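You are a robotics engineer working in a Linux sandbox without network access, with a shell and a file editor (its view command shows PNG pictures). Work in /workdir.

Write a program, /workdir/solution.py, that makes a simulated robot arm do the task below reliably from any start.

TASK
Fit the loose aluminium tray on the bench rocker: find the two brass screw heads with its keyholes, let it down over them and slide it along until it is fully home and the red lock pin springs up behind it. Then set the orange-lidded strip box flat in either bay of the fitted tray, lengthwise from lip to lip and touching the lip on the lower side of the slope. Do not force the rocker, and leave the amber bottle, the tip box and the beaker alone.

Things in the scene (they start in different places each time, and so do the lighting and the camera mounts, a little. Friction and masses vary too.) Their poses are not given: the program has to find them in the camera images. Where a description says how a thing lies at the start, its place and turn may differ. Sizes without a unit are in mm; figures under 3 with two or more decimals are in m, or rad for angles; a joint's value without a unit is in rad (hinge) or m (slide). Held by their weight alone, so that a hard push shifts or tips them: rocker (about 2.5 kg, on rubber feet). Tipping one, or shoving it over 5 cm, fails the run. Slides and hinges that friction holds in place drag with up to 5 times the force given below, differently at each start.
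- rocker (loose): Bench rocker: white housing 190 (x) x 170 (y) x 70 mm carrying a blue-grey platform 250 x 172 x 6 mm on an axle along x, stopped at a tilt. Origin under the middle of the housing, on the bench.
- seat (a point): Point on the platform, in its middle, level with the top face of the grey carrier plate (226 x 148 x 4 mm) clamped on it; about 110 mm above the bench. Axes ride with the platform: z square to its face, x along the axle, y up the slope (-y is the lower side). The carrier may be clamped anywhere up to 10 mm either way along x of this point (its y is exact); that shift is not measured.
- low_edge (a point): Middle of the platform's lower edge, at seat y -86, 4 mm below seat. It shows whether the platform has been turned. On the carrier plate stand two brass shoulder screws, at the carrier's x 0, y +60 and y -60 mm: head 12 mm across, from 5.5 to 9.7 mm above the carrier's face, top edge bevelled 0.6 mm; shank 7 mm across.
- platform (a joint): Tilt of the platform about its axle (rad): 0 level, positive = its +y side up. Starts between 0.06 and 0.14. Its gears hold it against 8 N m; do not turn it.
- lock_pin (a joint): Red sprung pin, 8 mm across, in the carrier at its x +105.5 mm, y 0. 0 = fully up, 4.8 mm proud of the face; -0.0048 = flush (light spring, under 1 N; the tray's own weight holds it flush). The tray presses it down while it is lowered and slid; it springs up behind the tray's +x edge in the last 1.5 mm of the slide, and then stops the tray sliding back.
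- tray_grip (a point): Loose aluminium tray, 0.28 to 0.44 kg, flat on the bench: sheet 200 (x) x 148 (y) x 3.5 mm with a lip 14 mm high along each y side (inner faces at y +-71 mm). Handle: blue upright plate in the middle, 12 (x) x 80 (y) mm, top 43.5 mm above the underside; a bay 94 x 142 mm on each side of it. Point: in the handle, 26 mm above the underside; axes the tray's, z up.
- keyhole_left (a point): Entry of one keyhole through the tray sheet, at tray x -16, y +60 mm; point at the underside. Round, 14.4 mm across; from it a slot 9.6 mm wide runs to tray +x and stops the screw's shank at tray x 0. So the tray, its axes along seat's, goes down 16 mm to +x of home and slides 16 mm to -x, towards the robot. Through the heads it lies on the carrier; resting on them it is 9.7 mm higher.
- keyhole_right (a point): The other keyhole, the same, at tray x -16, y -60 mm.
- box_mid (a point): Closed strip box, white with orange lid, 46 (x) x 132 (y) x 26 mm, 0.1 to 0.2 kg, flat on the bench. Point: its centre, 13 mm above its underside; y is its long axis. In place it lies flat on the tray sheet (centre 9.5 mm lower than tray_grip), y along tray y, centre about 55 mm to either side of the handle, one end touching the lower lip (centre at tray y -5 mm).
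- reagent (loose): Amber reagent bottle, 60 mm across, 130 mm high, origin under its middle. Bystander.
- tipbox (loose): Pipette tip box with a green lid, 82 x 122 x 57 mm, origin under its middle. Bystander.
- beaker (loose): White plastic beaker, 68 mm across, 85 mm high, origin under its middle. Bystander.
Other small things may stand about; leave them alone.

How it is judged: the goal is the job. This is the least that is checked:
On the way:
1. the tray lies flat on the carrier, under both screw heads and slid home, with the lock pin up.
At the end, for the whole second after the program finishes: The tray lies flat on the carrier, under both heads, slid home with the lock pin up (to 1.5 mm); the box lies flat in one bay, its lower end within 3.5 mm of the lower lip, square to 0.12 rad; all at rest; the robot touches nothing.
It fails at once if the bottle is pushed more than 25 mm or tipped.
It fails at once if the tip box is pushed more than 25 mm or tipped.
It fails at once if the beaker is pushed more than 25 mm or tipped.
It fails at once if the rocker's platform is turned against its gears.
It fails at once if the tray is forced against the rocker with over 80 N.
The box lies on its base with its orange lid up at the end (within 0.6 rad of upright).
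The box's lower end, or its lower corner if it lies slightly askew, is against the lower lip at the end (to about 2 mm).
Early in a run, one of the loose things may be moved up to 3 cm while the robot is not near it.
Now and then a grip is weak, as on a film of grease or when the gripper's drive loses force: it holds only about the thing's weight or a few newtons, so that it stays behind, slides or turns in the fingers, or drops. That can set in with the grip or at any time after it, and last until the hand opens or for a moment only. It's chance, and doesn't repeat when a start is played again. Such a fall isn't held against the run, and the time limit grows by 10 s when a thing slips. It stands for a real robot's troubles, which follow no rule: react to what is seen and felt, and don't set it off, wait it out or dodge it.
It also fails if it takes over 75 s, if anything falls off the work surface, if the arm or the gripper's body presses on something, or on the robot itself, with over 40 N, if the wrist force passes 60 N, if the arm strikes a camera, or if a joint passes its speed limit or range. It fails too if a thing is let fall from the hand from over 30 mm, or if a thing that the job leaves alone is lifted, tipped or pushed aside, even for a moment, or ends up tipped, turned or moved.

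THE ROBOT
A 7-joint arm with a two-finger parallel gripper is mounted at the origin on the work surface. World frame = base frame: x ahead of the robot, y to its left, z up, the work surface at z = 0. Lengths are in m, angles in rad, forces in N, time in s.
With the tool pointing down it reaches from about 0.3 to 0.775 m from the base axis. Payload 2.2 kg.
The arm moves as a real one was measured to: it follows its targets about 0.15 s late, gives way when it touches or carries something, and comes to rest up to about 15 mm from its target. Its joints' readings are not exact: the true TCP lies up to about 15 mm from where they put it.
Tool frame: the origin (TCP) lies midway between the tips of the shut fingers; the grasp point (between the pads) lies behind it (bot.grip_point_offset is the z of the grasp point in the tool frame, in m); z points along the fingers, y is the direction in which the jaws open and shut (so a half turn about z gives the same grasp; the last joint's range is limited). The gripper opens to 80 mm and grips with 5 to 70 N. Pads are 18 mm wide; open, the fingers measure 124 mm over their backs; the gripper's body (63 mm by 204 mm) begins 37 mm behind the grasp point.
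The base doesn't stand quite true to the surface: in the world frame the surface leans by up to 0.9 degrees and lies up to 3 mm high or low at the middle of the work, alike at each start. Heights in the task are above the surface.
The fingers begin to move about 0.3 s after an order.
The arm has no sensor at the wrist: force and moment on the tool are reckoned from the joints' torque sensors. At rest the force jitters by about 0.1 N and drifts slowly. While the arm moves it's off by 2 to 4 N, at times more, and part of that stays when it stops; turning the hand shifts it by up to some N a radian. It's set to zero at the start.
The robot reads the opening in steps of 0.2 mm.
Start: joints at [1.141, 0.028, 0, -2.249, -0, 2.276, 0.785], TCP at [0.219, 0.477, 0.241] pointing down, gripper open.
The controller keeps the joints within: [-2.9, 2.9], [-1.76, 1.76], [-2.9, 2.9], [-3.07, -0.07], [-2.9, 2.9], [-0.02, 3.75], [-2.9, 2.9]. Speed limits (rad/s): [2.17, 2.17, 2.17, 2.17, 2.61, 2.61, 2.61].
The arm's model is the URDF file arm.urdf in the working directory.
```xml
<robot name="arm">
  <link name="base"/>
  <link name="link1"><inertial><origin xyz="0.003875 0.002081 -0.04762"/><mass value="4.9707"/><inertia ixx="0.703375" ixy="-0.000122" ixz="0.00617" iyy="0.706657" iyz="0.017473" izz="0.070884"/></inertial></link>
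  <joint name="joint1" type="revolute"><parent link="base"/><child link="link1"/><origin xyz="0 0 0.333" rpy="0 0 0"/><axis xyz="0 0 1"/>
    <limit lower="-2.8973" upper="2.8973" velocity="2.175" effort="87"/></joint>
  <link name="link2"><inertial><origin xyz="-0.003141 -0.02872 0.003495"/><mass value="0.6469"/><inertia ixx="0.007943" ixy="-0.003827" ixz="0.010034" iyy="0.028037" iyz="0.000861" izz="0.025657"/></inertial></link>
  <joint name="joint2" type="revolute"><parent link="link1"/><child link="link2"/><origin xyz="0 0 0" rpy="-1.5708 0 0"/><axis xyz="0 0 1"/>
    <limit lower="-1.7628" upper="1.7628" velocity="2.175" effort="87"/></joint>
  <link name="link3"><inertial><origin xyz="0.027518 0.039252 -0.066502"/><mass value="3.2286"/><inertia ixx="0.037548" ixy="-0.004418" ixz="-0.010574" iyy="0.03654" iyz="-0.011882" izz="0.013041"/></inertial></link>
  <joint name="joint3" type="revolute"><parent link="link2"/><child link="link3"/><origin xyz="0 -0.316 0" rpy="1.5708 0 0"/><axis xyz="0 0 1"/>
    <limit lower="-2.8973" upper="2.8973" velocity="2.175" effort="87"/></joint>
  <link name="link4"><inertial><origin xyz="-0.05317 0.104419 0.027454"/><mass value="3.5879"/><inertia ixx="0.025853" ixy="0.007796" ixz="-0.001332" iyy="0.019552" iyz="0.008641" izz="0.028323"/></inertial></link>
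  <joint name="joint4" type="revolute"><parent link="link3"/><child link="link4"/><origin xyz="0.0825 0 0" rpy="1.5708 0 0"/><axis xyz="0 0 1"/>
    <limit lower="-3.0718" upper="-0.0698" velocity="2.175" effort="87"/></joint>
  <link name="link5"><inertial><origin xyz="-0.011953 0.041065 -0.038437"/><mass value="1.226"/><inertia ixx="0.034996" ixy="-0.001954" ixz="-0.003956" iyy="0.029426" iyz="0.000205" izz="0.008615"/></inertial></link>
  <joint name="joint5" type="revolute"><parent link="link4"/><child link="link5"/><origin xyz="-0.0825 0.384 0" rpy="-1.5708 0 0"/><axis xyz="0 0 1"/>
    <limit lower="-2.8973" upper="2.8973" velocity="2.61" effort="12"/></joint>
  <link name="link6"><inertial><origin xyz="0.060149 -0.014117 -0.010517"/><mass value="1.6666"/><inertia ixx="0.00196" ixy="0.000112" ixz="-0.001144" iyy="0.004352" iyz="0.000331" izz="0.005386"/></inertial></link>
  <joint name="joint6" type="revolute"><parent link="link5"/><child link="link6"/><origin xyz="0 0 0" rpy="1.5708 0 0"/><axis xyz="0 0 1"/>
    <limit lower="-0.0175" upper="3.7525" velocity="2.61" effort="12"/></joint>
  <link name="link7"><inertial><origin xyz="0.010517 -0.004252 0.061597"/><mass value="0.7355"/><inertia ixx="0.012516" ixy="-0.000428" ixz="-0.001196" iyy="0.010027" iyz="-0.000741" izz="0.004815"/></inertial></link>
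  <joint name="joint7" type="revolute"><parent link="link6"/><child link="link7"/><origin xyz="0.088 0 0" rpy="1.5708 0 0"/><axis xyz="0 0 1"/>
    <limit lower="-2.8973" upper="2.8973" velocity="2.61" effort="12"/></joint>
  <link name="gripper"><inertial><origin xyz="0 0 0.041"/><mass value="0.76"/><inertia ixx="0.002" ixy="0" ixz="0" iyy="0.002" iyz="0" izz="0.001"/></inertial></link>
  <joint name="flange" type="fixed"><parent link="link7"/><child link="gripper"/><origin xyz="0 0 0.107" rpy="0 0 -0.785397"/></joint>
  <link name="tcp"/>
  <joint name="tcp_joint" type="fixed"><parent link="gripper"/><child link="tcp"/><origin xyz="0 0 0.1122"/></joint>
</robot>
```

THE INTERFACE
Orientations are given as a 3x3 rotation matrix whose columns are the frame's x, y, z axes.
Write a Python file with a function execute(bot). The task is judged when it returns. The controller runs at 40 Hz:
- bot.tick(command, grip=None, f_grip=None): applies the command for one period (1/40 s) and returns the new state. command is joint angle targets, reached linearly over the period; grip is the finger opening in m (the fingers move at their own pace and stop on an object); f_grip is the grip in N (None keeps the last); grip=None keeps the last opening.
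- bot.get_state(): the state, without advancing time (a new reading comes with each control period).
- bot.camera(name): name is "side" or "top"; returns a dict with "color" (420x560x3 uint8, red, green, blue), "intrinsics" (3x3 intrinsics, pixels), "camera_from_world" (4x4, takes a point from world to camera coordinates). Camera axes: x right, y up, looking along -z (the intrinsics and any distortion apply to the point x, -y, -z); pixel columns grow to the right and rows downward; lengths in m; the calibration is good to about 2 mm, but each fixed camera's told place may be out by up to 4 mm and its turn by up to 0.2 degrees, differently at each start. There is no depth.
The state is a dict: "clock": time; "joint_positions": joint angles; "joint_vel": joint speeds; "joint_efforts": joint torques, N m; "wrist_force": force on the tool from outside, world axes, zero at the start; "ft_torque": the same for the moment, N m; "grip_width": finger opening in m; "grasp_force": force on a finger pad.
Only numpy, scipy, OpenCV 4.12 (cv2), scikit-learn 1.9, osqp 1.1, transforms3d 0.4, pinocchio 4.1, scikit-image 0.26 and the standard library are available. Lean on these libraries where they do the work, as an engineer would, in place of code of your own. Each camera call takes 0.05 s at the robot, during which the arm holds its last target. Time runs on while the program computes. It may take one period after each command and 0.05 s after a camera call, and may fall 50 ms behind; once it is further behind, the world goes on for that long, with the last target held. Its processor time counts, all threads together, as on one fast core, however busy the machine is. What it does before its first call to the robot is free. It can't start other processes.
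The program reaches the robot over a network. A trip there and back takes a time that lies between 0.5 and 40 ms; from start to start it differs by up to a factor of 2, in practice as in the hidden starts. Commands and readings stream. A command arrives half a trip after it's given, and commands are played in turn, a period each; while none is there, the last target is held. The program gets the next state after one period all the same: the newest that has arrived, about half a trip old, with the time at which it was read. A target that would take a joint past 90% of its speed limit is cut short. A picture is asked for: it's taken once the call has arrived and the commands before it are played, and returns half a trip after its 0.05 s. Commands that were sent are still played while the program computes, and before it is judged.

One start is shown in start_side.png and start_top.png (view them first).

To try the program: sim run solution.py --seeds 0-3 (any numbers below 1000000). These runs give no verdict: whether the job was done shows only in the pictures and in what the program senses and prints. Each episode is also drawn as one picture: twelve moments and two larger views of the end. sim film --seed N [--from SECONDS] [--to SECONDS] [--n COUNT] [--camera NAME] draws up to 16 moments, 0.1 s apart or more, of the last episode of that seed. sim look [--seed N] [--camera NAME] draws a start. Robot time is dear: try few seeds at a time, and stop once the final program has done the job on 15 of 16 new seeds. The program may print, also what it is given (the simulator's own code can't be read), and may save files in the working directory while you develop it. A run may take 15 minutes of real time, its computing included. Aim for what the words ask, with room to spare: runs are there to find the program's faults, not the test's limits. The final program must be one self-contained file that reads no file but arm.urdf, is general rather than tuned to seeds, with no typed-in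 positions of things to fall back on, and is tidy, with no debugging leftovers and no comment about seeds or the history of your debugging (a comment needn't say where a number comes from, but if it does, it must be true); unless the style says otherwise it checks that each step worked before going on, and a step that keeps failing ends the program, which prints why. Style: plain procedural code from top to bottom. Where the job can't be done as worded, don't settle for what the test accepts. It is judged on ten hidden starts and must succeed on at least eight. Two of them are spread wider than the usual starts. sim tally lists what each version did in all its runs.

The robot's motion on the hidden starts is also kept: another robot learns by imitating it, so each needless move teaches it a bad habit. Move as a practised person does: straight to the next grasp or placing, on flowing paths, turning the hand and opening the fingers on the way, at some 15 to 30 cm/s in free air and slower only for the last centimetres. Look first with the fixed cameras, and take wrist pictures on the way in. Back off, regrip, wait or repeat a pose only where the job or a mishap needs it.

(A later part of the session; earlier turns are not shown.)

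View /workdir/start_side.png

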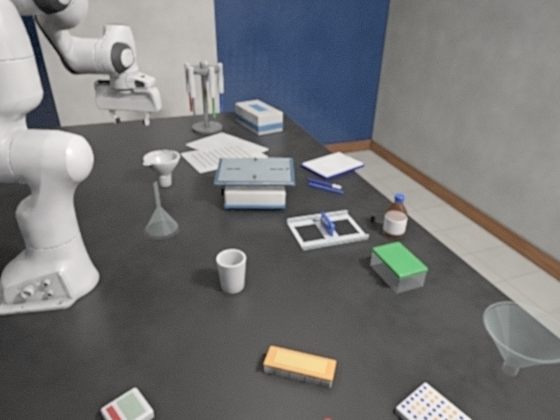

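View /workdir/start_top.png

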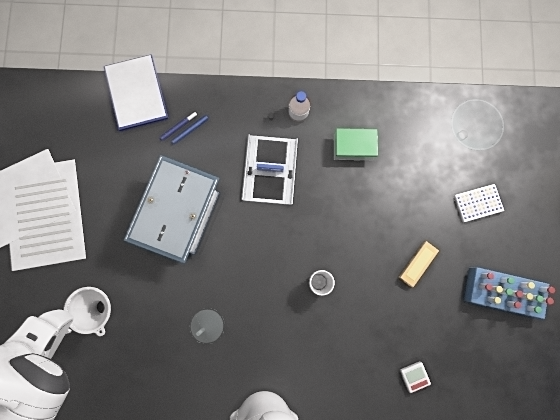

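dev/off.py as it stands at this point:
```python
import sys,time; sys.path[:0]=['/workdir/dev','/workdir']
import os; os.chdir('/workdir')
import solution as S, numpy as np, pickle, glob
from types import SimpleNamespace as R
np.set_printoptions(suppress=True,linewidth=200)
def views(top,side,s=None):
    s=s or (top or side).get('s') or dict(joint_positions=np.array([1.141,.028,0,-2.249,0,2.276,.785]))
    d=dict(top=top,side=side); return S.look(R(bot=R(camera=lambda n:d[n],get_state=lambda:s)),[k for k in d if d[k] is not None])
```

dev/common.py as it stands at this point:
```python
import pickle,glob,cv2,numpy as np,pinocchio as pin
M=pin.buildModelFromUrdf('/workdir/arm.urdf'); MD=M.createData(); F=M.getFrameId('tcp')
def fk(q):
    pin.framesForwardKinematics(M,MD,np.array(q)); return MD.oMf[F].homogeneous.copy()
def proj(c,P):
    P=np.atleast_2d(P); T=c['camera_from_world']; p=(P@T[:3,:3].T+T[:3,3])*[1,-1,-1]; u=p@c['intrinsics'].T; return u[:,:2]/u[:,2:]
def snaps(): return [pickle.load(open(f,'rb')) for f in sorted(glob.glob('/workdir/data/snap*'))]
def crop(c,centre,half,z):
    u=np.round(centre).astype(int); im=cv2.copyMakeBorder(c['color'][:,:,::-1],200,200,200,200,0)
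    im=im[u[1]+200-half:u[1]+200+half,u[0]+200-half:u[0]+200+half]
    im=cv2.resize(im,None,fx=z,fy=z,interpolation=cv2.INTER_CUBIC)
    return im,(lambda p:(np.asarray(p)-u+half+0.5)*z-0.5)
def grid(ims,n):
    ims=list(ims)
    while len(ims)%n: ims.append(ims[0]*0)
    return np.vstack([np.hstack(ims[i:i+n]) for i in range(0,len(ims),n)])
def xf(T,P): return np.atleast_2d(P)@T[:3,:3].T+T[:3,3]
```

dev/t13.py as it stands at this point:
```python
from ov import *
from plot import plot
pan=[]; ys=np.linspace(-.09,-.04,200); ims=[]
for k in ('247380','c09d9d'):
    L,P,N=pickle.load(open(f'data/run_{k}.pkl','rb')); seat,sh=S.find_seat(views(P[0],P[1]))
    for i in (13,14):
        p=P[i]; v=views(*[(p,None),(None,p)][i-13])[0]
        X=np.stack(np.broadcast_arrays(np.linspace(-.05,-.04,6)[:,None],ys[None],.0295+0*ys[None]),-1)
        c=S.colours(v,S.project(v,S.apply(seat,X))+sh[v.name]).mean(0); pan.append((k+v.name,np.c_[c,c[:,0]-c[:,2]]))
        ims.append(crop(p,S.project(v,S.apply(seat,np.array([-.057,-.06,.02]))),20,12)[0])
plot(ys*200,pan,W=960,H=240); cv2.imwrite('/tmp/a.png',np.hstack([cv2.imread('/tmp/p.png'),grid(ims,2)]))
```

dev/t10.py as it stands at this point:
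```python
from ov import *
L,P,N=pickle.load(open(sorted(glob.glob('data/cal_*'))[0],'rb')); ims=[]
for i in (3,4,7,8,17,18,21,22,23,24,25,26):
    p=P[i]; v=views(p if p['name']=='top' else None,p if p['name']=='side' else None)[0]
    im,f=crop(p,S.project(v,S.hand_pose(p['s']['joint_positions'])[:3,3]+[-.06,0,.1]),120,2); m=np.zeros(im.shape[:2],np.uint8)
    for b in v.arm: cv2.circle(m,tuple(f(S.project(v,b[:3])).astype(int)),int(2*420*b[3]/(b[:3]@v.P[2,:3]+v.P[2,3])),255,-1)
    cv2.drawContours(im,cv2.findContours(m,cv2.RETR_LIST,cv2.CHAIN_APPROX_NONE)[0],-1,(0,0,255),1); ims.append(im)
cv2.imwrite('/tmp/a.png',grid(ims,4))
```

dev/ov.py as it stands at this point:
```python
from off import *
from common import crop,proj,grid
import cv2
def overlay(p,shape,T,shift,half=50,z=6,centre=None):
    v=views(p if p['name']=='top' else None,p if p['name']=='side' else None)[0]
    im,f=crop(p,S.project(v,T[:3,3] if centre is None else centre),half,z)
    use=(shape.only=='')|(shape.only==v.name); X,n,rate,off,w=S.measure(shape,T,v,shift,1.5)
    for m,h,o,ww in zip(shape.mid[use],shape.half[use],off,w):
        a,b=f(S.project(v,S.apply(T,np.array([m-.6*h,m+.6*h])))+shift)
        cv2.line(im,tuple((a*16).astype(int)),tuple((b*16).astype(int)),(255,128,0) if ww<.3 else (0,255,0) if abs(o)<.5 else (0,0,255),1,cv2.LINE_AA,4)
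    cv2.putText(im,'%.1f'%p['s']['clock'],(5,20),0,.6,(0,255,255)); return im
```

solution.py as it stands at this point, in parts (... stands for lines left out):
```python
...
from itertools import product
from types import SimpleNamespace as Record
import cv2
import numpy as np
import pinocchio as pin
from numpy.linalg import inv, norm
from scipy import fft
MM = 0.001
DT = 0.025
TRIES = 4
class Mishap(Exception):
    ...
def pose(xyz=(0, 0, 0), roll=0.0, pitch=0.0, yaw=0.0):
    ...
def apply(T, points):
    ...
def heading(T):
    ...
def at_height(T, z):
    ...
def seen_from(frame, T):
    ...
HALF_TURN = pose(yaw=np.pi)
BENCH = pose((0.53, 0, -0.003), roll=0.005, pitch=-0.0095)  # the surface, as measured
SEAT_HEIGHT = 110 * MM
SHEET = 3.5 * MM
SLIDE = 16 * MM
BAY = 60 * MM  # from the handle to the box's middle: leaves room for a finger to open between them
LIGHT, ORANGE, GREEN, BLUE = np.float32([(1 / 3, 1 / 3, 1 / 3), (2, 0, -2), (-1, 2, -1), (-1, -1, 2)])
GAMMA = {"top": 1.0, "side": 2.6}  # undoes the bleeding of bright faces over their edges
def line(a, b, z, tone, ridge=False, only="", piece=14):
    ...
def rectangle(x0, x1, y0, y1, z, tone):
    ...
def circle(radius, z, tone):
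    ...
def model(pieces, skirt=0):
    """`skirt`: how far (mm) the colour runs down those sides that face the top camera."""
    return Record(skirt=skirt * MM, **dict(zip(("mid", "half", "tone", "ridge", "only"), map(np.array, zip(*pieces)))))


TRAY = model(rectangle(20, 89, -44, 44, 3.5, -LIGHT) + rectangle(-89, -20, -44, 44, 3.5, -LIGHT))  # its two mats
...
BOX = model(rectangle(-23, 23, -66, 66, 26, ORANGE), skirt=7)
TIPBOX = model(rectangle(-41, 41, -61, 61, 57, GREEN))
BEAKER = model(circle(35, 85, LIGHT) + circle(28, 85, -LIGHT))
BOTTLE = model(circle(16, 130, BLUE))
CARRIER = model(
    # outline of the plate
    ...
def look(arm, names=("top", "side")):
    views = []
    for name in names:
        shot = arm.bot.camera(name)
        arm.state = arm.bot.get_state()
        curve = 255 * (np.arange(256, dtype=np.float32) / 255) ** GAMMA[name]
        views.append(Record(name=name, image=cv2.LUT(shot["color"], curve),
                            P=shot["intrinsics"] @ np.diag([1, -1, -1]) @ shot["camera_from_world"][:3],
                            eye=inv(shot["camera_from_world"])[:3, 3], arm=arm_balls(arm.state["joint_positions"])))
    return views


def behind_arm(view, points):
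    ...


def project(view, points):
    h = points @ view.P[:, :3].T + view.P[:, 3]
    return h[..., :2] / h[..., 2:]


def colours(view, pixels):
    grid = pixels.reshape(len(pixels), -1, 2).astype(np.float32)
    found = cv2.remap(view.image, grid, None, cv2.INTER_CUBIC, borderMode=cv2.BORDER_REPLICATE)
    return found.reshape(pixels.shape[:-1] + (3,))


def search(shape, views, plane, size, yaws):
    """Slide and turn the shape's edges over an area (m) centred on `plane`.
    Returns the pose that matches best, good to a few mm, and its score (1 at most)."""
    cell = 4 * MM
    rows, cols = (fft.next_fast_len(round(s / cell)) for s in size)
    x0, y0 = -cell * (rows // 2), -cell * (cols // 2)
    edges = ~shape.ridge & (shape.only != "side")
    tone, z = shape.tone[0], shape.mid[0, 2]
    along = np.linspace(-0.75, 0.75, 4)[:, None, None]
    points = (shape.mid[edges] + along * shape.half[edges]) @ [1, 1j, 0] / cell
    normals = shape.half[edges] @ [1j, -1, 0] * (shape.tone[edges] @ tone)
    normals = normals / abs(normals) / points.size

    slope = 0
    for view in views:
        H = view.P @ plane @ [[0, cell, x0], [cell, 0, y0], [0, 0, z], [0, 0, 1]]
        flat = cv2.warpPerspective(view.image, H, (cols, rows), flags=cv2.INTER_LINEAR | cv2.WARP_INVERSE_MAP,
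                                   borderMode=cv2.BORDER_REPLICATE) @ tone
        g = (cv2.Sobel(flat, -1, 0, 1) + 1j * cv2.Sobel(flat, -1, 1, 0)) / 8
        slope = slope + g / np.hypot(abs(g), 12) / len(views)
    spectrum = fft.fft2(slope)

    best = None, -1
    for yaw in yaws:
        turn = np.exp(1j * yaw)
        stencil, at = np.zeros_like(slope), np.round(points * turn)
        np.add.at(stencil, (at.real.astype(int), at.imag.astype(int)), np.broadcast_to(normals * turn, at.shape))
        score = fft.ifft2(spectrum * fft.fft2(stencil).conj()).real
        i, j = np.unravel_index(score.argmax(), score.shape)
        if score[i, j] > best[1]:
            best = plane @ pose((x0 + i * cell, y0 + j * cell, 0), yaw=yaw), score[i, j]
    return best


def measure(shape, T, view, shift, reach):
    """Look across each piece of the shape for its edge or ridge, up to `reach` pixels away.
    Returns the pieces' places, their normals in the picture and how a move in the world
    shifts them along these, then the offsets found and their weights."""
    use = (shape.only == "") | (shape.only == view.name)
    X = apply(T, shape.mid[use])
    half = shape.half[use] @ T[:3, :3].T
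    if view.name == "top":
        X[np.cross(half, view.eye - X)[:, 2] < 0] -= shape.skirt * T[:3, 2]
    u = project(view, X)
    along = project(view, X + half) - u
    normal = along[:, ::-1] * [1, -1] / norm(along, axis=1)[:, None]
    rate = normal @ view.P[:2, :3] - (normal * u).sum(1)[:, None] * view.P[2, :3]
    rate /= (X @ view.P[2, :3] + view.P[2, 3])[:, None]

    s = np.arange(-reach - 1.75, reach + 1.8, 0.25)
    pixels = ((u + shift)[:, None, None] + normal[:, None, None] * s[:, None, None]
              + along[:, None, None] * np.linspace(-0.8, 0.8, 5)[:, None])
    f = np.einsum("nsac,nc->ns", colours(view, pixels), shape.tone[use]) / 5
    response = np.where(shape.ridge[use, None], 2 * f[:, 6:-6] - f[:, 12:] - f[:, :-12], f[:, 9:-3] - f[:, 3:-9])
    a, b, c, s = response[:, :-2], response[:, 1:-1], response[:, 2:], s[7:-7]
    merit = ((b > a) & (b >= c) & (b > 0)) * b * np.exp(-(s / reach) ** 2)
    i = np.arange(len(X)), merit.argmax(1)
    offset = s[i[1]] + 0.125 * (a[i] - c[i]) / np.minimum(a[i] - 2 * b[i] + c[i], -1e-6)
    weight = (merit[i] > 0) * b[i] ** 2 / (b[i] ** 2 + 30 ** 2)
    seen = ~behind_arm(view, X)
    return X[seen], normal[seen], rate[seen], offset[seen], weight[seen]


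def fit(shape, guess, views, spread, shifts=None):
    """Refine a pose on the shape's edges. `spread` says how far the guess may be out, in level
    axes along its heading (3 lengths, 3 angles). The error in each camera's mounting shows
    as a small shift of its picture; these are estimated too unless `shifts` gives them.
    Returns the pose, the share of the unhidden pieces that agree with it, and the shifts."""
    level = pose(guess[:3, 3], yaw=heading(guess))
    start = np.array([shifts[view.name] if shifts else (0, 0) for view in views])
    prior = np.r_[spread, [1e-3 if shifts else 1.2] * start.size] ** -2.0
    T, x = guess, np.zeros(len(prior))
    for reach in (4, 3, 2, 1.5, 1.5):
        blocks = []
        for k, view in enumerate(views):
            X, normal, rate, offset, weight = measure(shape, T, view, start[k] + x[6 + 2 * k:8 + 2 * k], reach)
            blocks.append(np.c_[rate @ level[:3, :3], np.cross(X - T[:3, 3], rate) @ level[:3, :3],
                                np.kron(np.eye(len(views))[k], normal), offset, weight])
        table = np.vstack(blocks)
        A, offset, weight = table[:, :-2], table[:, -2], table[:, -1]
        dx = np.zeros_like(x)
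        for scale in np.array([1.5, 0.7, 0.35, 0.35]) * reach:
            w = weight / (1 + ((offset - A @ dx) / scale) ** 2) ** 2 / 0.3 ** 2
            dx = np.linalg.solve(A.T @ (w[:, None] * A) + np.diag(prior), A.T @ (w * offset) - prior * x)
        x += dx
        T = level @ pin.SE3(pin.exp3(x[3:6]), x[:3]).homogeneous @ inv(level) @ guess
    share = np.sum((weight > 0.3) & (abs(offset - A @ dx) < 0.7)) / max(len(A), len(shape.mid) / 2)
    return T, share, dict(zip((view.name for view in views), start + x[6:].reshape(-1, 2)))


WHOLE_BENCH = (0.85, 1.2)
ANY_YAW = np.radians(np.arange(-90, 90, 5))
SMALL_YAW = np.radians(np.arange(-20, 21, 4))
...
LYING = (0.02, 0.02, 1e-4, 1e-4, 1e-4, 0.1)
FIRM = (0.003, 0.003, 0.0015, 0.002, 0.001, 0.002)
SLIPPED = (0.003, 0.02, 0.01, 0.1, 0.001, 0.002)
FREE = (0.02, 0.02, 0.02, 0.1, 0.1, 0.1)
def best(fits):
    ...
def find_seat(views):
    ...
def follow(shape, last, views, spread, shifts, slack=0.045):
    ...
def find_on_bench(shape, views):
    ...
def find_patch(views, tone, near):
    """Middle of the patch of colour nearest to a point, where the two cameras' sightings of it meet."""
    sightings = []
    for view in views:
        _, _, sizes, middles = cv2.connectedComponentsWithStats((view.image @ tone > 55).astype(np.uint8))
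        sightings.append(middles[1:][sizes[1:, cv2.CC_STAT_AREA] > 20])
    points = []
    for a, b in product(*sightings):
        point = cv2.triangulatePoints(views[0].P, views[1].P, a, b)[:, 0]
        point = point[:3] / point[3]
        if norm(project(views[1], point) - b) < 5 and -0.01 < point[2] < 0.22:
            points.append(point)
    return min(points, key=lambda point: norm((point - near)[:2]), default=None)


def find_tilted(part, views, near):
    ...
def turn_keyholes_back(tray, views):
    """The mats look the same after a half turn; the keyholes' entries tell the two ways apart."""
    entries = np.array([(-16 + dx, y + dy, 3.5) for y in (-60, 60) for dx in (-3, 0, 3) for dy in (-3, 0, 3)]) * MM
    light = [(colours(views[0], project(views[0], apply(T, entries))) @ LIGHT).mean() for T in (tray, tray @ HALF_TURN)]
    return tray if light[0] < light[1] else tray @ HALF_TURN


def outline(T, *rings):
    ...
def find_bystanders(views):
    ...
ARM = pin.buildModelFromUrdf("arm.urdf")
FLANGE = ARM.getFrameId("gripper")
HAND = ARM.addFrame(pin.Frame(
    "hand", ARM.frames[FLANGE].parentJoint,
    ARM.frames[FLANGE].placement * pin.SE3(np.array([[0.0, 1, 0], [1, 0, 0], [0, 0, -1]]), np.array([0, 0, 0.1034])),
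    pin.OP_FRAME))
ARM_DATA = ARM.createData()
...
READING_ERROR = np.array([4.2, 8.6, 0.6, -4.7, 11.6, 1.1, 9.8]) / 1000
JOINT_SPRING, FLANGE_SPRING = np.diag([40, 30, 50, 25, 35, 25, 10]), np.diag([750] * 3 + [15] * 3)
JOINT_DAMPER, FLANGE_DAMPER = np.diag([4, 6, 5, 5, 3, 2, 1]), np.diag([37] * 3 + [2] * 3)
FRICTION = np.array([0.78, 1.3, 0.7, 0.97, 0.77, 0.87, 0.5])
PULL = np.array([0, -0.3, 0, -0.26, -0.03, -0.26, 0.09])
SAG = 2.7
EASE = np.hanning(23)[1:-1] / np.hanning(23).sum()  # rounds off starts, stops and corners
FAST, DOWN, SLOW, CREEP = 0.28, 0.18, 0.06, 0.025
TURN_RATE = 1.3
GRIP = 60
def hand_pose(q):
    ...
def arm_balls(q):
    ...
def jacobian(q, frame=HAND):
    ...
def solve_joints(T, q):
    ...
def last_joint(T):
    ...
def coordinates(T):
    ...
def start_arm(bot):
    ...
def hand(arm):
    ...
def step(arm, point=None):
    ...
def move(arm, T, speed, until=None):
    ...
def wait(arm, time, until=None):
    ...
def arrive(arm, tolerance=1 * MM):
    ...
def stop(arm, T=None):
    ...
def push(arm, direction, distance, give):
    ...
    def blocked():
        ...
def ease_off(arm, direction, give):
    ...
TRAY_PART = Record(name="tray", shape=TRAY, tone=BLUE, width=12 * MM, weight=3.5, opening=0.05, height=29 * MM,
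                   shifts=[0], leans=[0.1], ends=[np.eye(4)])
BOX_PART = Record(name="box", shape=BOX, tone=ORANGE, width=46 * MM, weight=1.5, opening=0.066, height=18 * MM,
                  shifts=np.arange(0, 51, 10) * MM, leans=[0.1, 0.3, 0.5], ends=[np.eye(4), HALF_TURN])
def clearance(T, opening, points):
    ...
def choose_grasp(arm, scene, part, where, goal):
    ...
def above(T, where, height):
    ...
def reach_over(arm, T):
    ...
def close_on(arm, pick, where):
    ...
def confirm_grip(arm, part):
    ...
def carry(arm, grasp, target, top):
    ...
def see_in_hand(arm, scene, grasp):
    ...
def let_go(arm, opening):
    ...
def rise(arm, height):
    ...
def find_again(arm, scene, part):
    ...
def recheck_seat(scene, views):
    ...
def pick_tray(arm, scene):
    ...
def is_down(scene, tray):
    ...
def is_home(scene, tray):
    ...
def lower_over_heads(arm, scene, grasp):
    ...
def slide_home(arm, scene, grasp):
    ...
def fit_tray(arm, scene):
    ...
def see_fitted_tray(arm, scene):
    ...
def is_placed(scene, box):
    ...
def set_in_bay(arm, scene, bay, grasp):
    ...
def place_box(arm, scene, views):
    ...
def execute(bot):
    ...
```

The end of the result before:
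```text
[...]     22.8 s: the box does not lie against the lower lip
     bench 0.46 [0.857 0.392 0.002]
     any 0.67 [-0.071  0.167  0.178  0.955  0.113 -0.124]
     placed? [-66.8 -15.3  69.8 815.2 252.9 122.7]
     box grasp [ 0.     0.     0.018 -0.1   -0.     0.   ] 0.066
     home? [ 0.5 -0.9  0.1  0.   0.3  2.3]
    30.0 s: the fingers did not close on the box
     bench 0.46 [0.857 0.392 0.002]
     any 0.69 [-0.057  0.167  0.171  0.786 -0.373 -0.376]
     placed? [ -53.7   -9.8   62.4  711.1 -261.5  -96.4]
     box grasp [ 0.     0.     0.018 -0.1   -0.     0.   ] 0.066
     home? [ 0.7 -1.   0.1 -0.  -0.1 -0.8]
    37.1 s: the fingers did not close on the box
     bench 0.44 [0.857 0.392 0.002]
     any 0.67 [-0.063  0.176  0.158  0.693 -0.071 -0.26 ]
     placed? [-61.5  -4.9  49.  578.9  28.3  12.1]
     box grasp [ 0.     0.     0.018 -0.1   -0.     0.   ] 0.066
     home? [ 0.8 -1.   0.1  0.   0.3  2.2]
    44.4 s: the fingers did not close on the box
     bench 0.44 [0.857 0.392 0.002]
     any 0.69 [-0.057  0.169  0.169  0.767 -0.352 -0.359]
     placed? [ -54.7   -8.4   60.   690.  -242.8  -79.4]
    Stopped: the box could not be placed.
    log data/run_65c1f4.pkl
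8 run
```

```bash
cd /workdir/dev; sed -i 's/use=(shape.only.*/X,n,rate,off,w=S.measure(shape,T,v,shift,1.5)/; s/for m,h,o,ww in zip(shape.mid\[use\],shape.half\[use\],off,w):/for x,nn,o,ww in zip(X,n,off,w):/; s/a,b=f(S.project.*/a,b=f(S.project(v,x)+shift+np.outer([-1.3,1.3],nn[::-1]*[1,-1]))/' ov.py; cat > t14.py <<'E'
from ov import *
ims=[]
for k in ('247380','c09d9d','bd427d','f97216','f48dab','65c1f4'):
    L,P,N=pickle.load(open(f'data/run_{k}.pkl','rb')); seat,sh=S.find_seat(views(P[0],P[1]))
    for i in (10,12):
        V=views(P[i],P[i+1]); H=S.hand_pose(P[i+1]['s']['joint_positions']); m=S.BOX
        if i==10: T,s,_=S.fit(m,H@S.inv(S.pose((0,0,.018),-.1) if k!='bd427d' else S.pose((0,.05,.018),-.3)),V,S.FIRM,sh)
        if i==12: T,s=S.follow(m,seat@S.pose((-.06,-.005,.0035)),V,S.LYING,sh)
        ims+=[overlay(p,m,T,sh[p['name']],28,6,S.apply(T,np.array([0,0,.026]))) for p in P[i:i+2]]
cv2.imwrite('/tmp/a.png',grid(ims,4))
E
python t14.py
```

View /tmp/a.png

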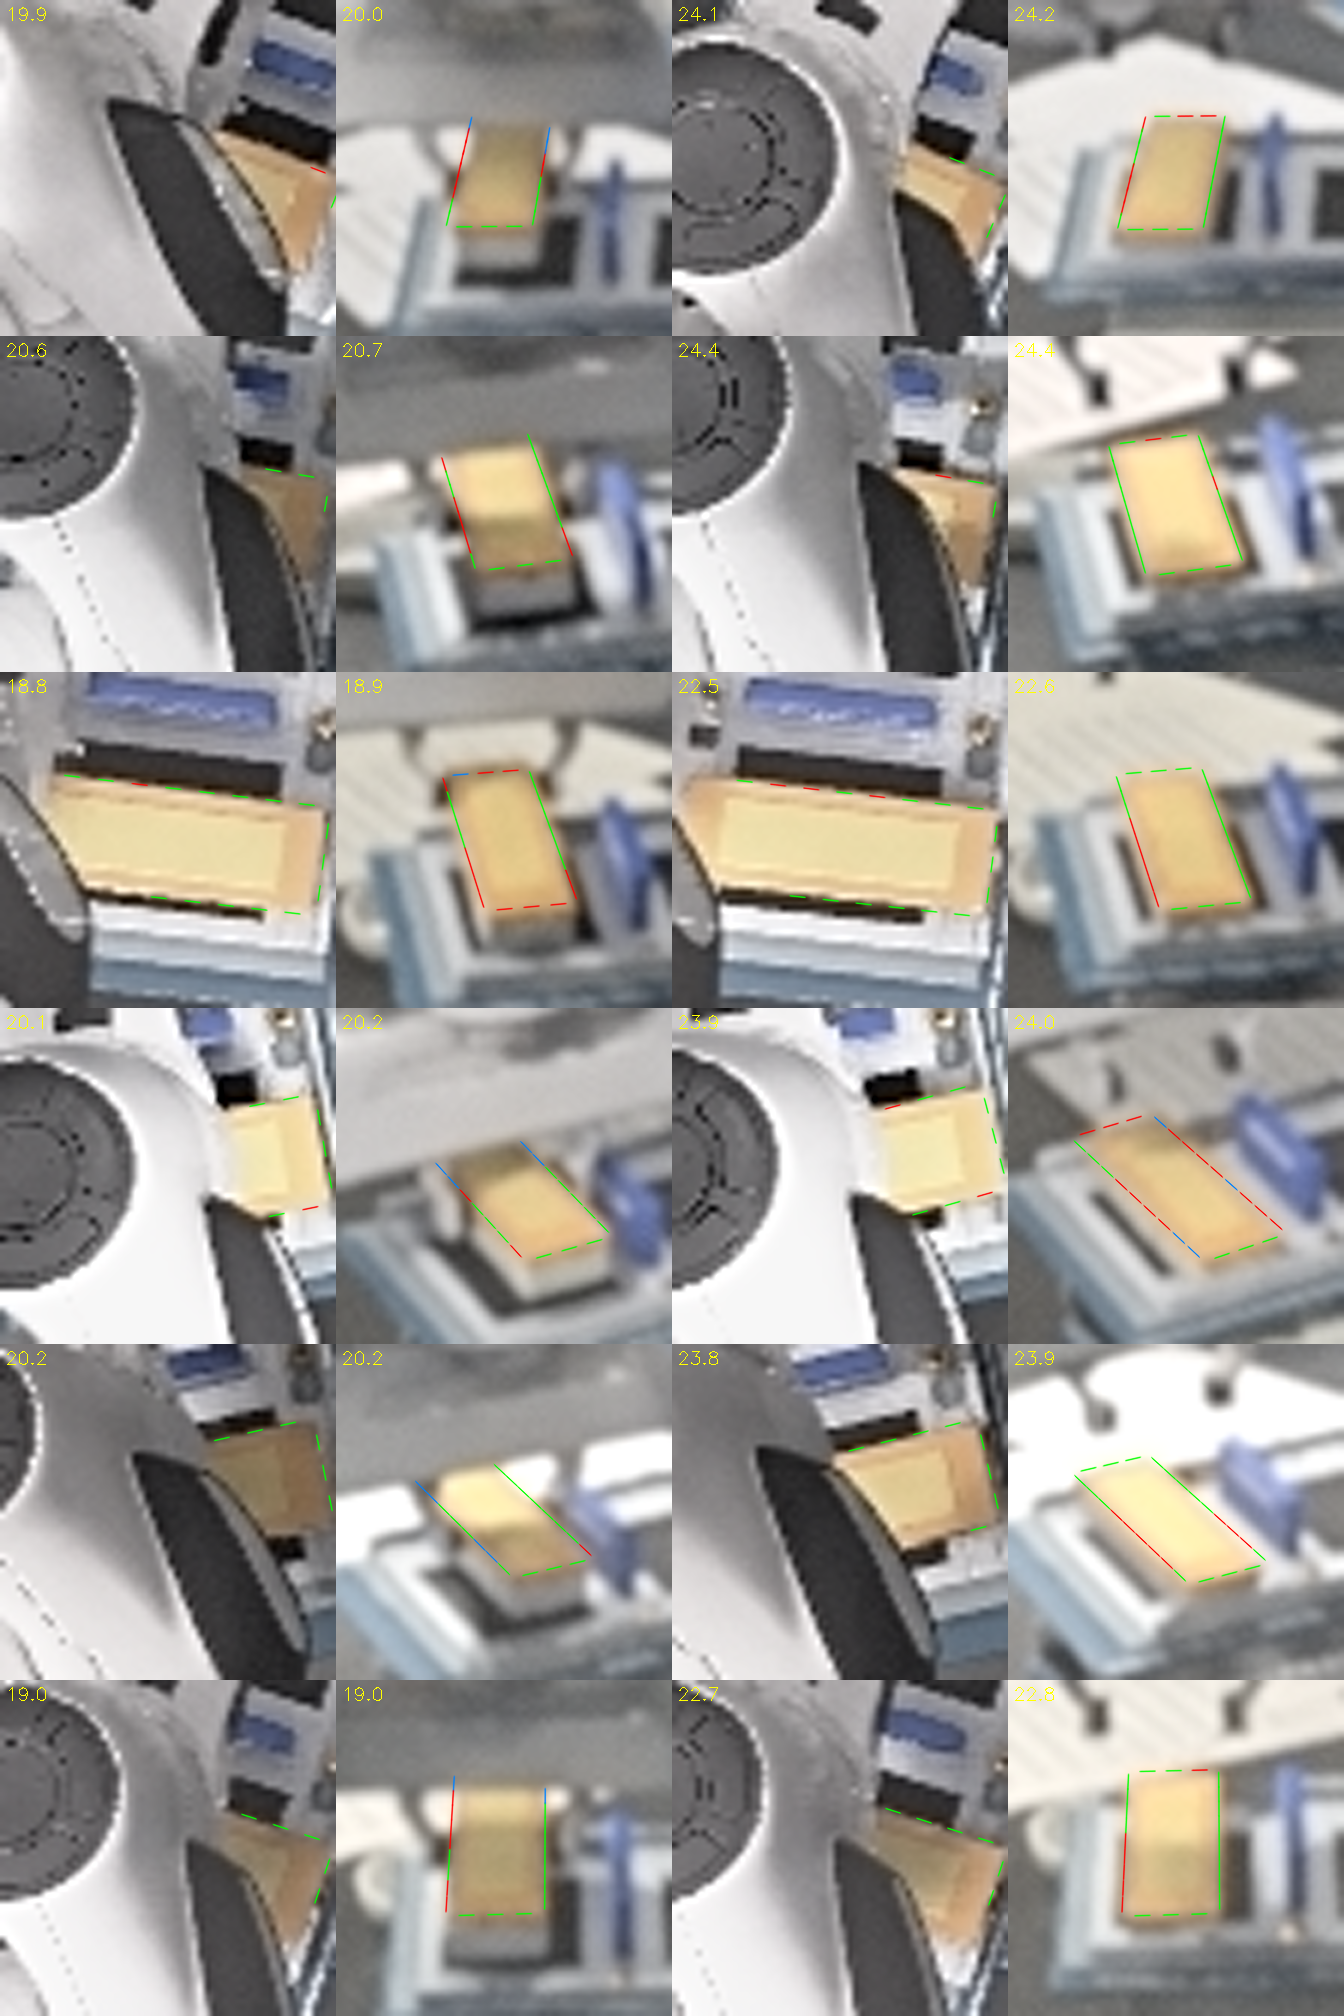

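```bash
cd /workdir; python - <<'E'
s=open('solution.py').read()
def rep(a,b,n=1):
    global s
    assert s.count(a)==n,(s.count(a),a); s=s.replace(a,b)
rep('''    """`skirt`: how far (mm) the colour runs down those sides that face the top camera."""
    return Record(skirt=skirt * MM, **dict(zip(("mid", "half", "tone", "ridge", "only"), map(np.array, zip(*pieces)))))''',
'''    """`skirt`: how far (mm) the colour runs down the sides, which shows where they face a camera."""
    mid, half, tone, ridge, only = map(np.array, zip(*pieces))
    return Record(mid=mid, half=half, tone=tone, ridge=ridge, only=only, skirt=skirt * MM, grey=tone[0].sum() != 0)''')
rep('''        curve = 255 * (np.arange(256, dtype=np.float32) / 255) ** GAMMA[name]
        views.append(Record(name=name, image=cv2.LUT(shot["color"], curve),
''','''        curve = 255 * (np.arange(256, dtype=np.float32) / 255) ** GAMMA[name]
        views.append(Record(name=name, colour=np.float32(shot["color"]), light=cv2.LUT(shot["color"], curve),
''')
rep('''def colours(view, pixels):
    grid = pixels.reshape(len(pixels), -1, 2).astype(np.float32)
    found = cv2.remap(view.image, grid,''','''def sample(image, pixels):
    grid = pixels.reshape(len(pixels), -1, 2).astype(np.float32)
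    found = cv2.remap(image, grid,''')
rep("cv2.warpPerspective(view.image,","cv2.warpPerspective(view.colour,")
rep("colours(view, pixels), shape","sample(view.light if shape.grey else view.colour, pixels), shape")
rep("(view.image @ tone > 55)","(view.colour @ tone > 55)")
rep("colours(views[0], project","sample(views[0].light, project")
rep('''    if view.name == "top":
        X[np.cross''','''    X[np.cross''')
rep('''    T, x = guess, np.zeros(len(prior))
    for reach in (4, 3, 2, 1.5, 1.5):''','''    blur = 0.35 if shape.grey else 0.6  # pixels; the cameras resolve colour less well than light
    T, x = guess, np.zeros(len(prior))
    for reach in (4, 3, 2.5, 2, 2):''')
rep('''        for scale in np.array([1.5, 0.7, 0.35, 0.35]) * reach:
            w = weight / (1 + ((offset - A @ dx) / scale) ** 2) ** 2 / 0.3 ** 2''','''        for scale in np.array([4, 2, 1, 1]) * blur * reach:
            w = weight / (1 + ((offset - A @ dx) / scale) ** 2) ** 2 / blur ** 2''')
rep("(abs(offset - A @ dx) < 0.7))","(abs(offset - A @ dx) < 2 * blur))")
open('solution.py','w').write(s)
E
cd dev; sed -i 's/S.find_part/S.find_on_bench/; s/v.image@/v.colour@/' t12.py; cat > t15.py <<'E'
from off import *
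from common import snaps
D=snaps()
for sk,zz in ((3,26),(5,26),(7,26)):
  S.BOX=S.model(S.rectangle(-23,23,-66,66,zz,S.ORANGE),sk); rows=[[],[]]; shs=[]
  for d in D[:24]:
    V=views(d['top'],d['side']); T,s,sh=S.find_on_bench(S.BOX,V); shs.append(np.r_[s,sh['top'],sh['side']])
    for c,v in enumerate(V):
        X,n,rate,off,w=S.measure(S.BOX,T,v,sh[v.name],2); out=-np.cross([0,0,1],S.BOX.half)@T[:3,:3].T
        facing=((v.eye-X)*out).sum(1)>0; end=abs(S.BOX.half[:,0])>0
        rows[c].append([-np.median(off[(facing==f)&(end==e)]) if ((facing==f)&(end==e)).any() else np.nan for f in (0,1) for e in (0,1)])
  print(sk,'out px far side, far end, near side, near end',np.nanmedian(rows,1).round(2),np.mean(shs,0).round(2),np.min(shs,0)[0])
print('tray at rest / rocker creep')
for k in ('09f20d','247380','c09d9d','bd427d','4e03dc','f97216','f48dab','65c1f4'):
    L,P,N=pickle.load(open(f'data/run_{k}.pkl','rb')); seat,sh=S.find_seat(views(P[0],P[1]))
    if k!='09f20d':
        V=views(P[9],None); m=S.model(S.line((-113,70),(-113,-70),-1,S.LIGHT)+S.line((113,-70),(113,70),-1,S.LIGHT)+S.line((-110,-81),(110,-81),-3.5,S.LIGHT,True)+S.line((-110,81),(110,81),-3.5,S.LIGHT,True))
        print(k,'creep',(S.seen_from(seat,S.fit(m,seat,V,S.LYING,sh)[0])*1e3).round(1),(S.seen_from(seat,S.fit(m,seat,views(P[0],None),S.LYING,sh)[0])*1e3).round(1))
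    for i in ([11] if k=='09f20d' else [12,16]):
        if len(P)>i+1:
            T,s,_=S.fit(S.TRAY,seat,views(P[i],P[i+1]),S.FREE,sh); print('   ',k,i,round(s,2),(S.seen_from(seat,T)*1e3).round(1))
E
python t15.py
```

```text
3 out px far side, far end, near side, near end [[0.22 0.06 0.25 0.07]
 [0.37 0.25 0.39 0.26]] [ 0.99 -0.49 -0.38 -0.1  -0.36] 0.8125
5 out px far side, far end, near side, near end [[0.17 0.04 0.15 0.04]
 [0.23 0.11 0.23 0.18]] [ 0.99 -0.1  -0.23 -0.12 -0.32] 0.8333333333333334
7 out px far side, far end, near side, near end [[ 0.08  0.05  0.09 -0.07]
 [ 0.04 -0.03  0.02 -0.01]] [ 0.99  0.31 -0.06 -0.13 -0.24] 0.8333333333333334
tray at rest / rocker creep
    09f20d 11 1.0 [ -1.4   1.    0.5 -15.9  -0.2  -1.1]
247380 creep [-0.1 -0.7  0.1  0.   0.1  0.9] [ 0.   0.1 -0.   0.   0.1  0.5]
    247380 12 0.82 [  0.1  -2.6   3.3 -15.2  24.8  10.5]
c09d9d creep [-0.   0.1 -0.   0.   0.   0.5] [ 0.  -0.  -0.   0.   0.   0.1]
    c09d9d 12 0.9 [  0.2  -2.4   0.3 -41.5  -5.4   1.9]
    c09d9d 16 0.88 [  0.1  -1.7  -0.2 -34.2  -9.8   0.2]
bd427d creep [-0.1  0.4 -0.   0.   0.1  0.9] [ 0.  -0.  -0.   0.   0.1  0.7]
    bd427d 12 0.89 [  0.5  -1.5  -0.5 -16.4 -12.9   6.9]
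4e03dc creep [ 0.   0.1 -0.   0.   0.   0.2] [ 0.  -0.  -0.   0.   0.   0.4]
    4e03dc 12 0.88 [ -0.5  -2.4  -0.2 -21.1  -7.3   7.3]
    4e03dc 16 0.87 [ -0.5  -1.7  -0.3 -16.6  -9.8   4.8]
f97216 creep [-1.4  0.4 -0.  -0.  -0.4 -3. ] [ 0.   0.1 -0.   0.   0.1  0.4]
    f97216 12 0.83 [ -1.1  -1.6  -0.6 -18.4  -7.7   3.8]
f48dab creep [ 0.  -0.4  0.   0.   0.1  0.5] [ 0.  -0.  -0.   0.   0.1  0.6]
    f48dab 12 0.83 [ -0.1  -2.1   0.4 -22.4  -1.7   1.2]
    f48dab 16 0.85 [ -0.2  -1.7   0.2 -13.7  -0.7   5.1]
65c1f4 creep [ 0.   0.  -0.   0.   0.1  1.2] [ 0.  -0.  -0.   0.   0.1  0.9]
    65c1f4 12 0.91 [  0.6  -2.5  -0.5 -24.9  -6.1   5.8]
    65c1f4 16 0.76 [  0.4  -1.8  -0.3 -24.5  -5.9   3.5]
```

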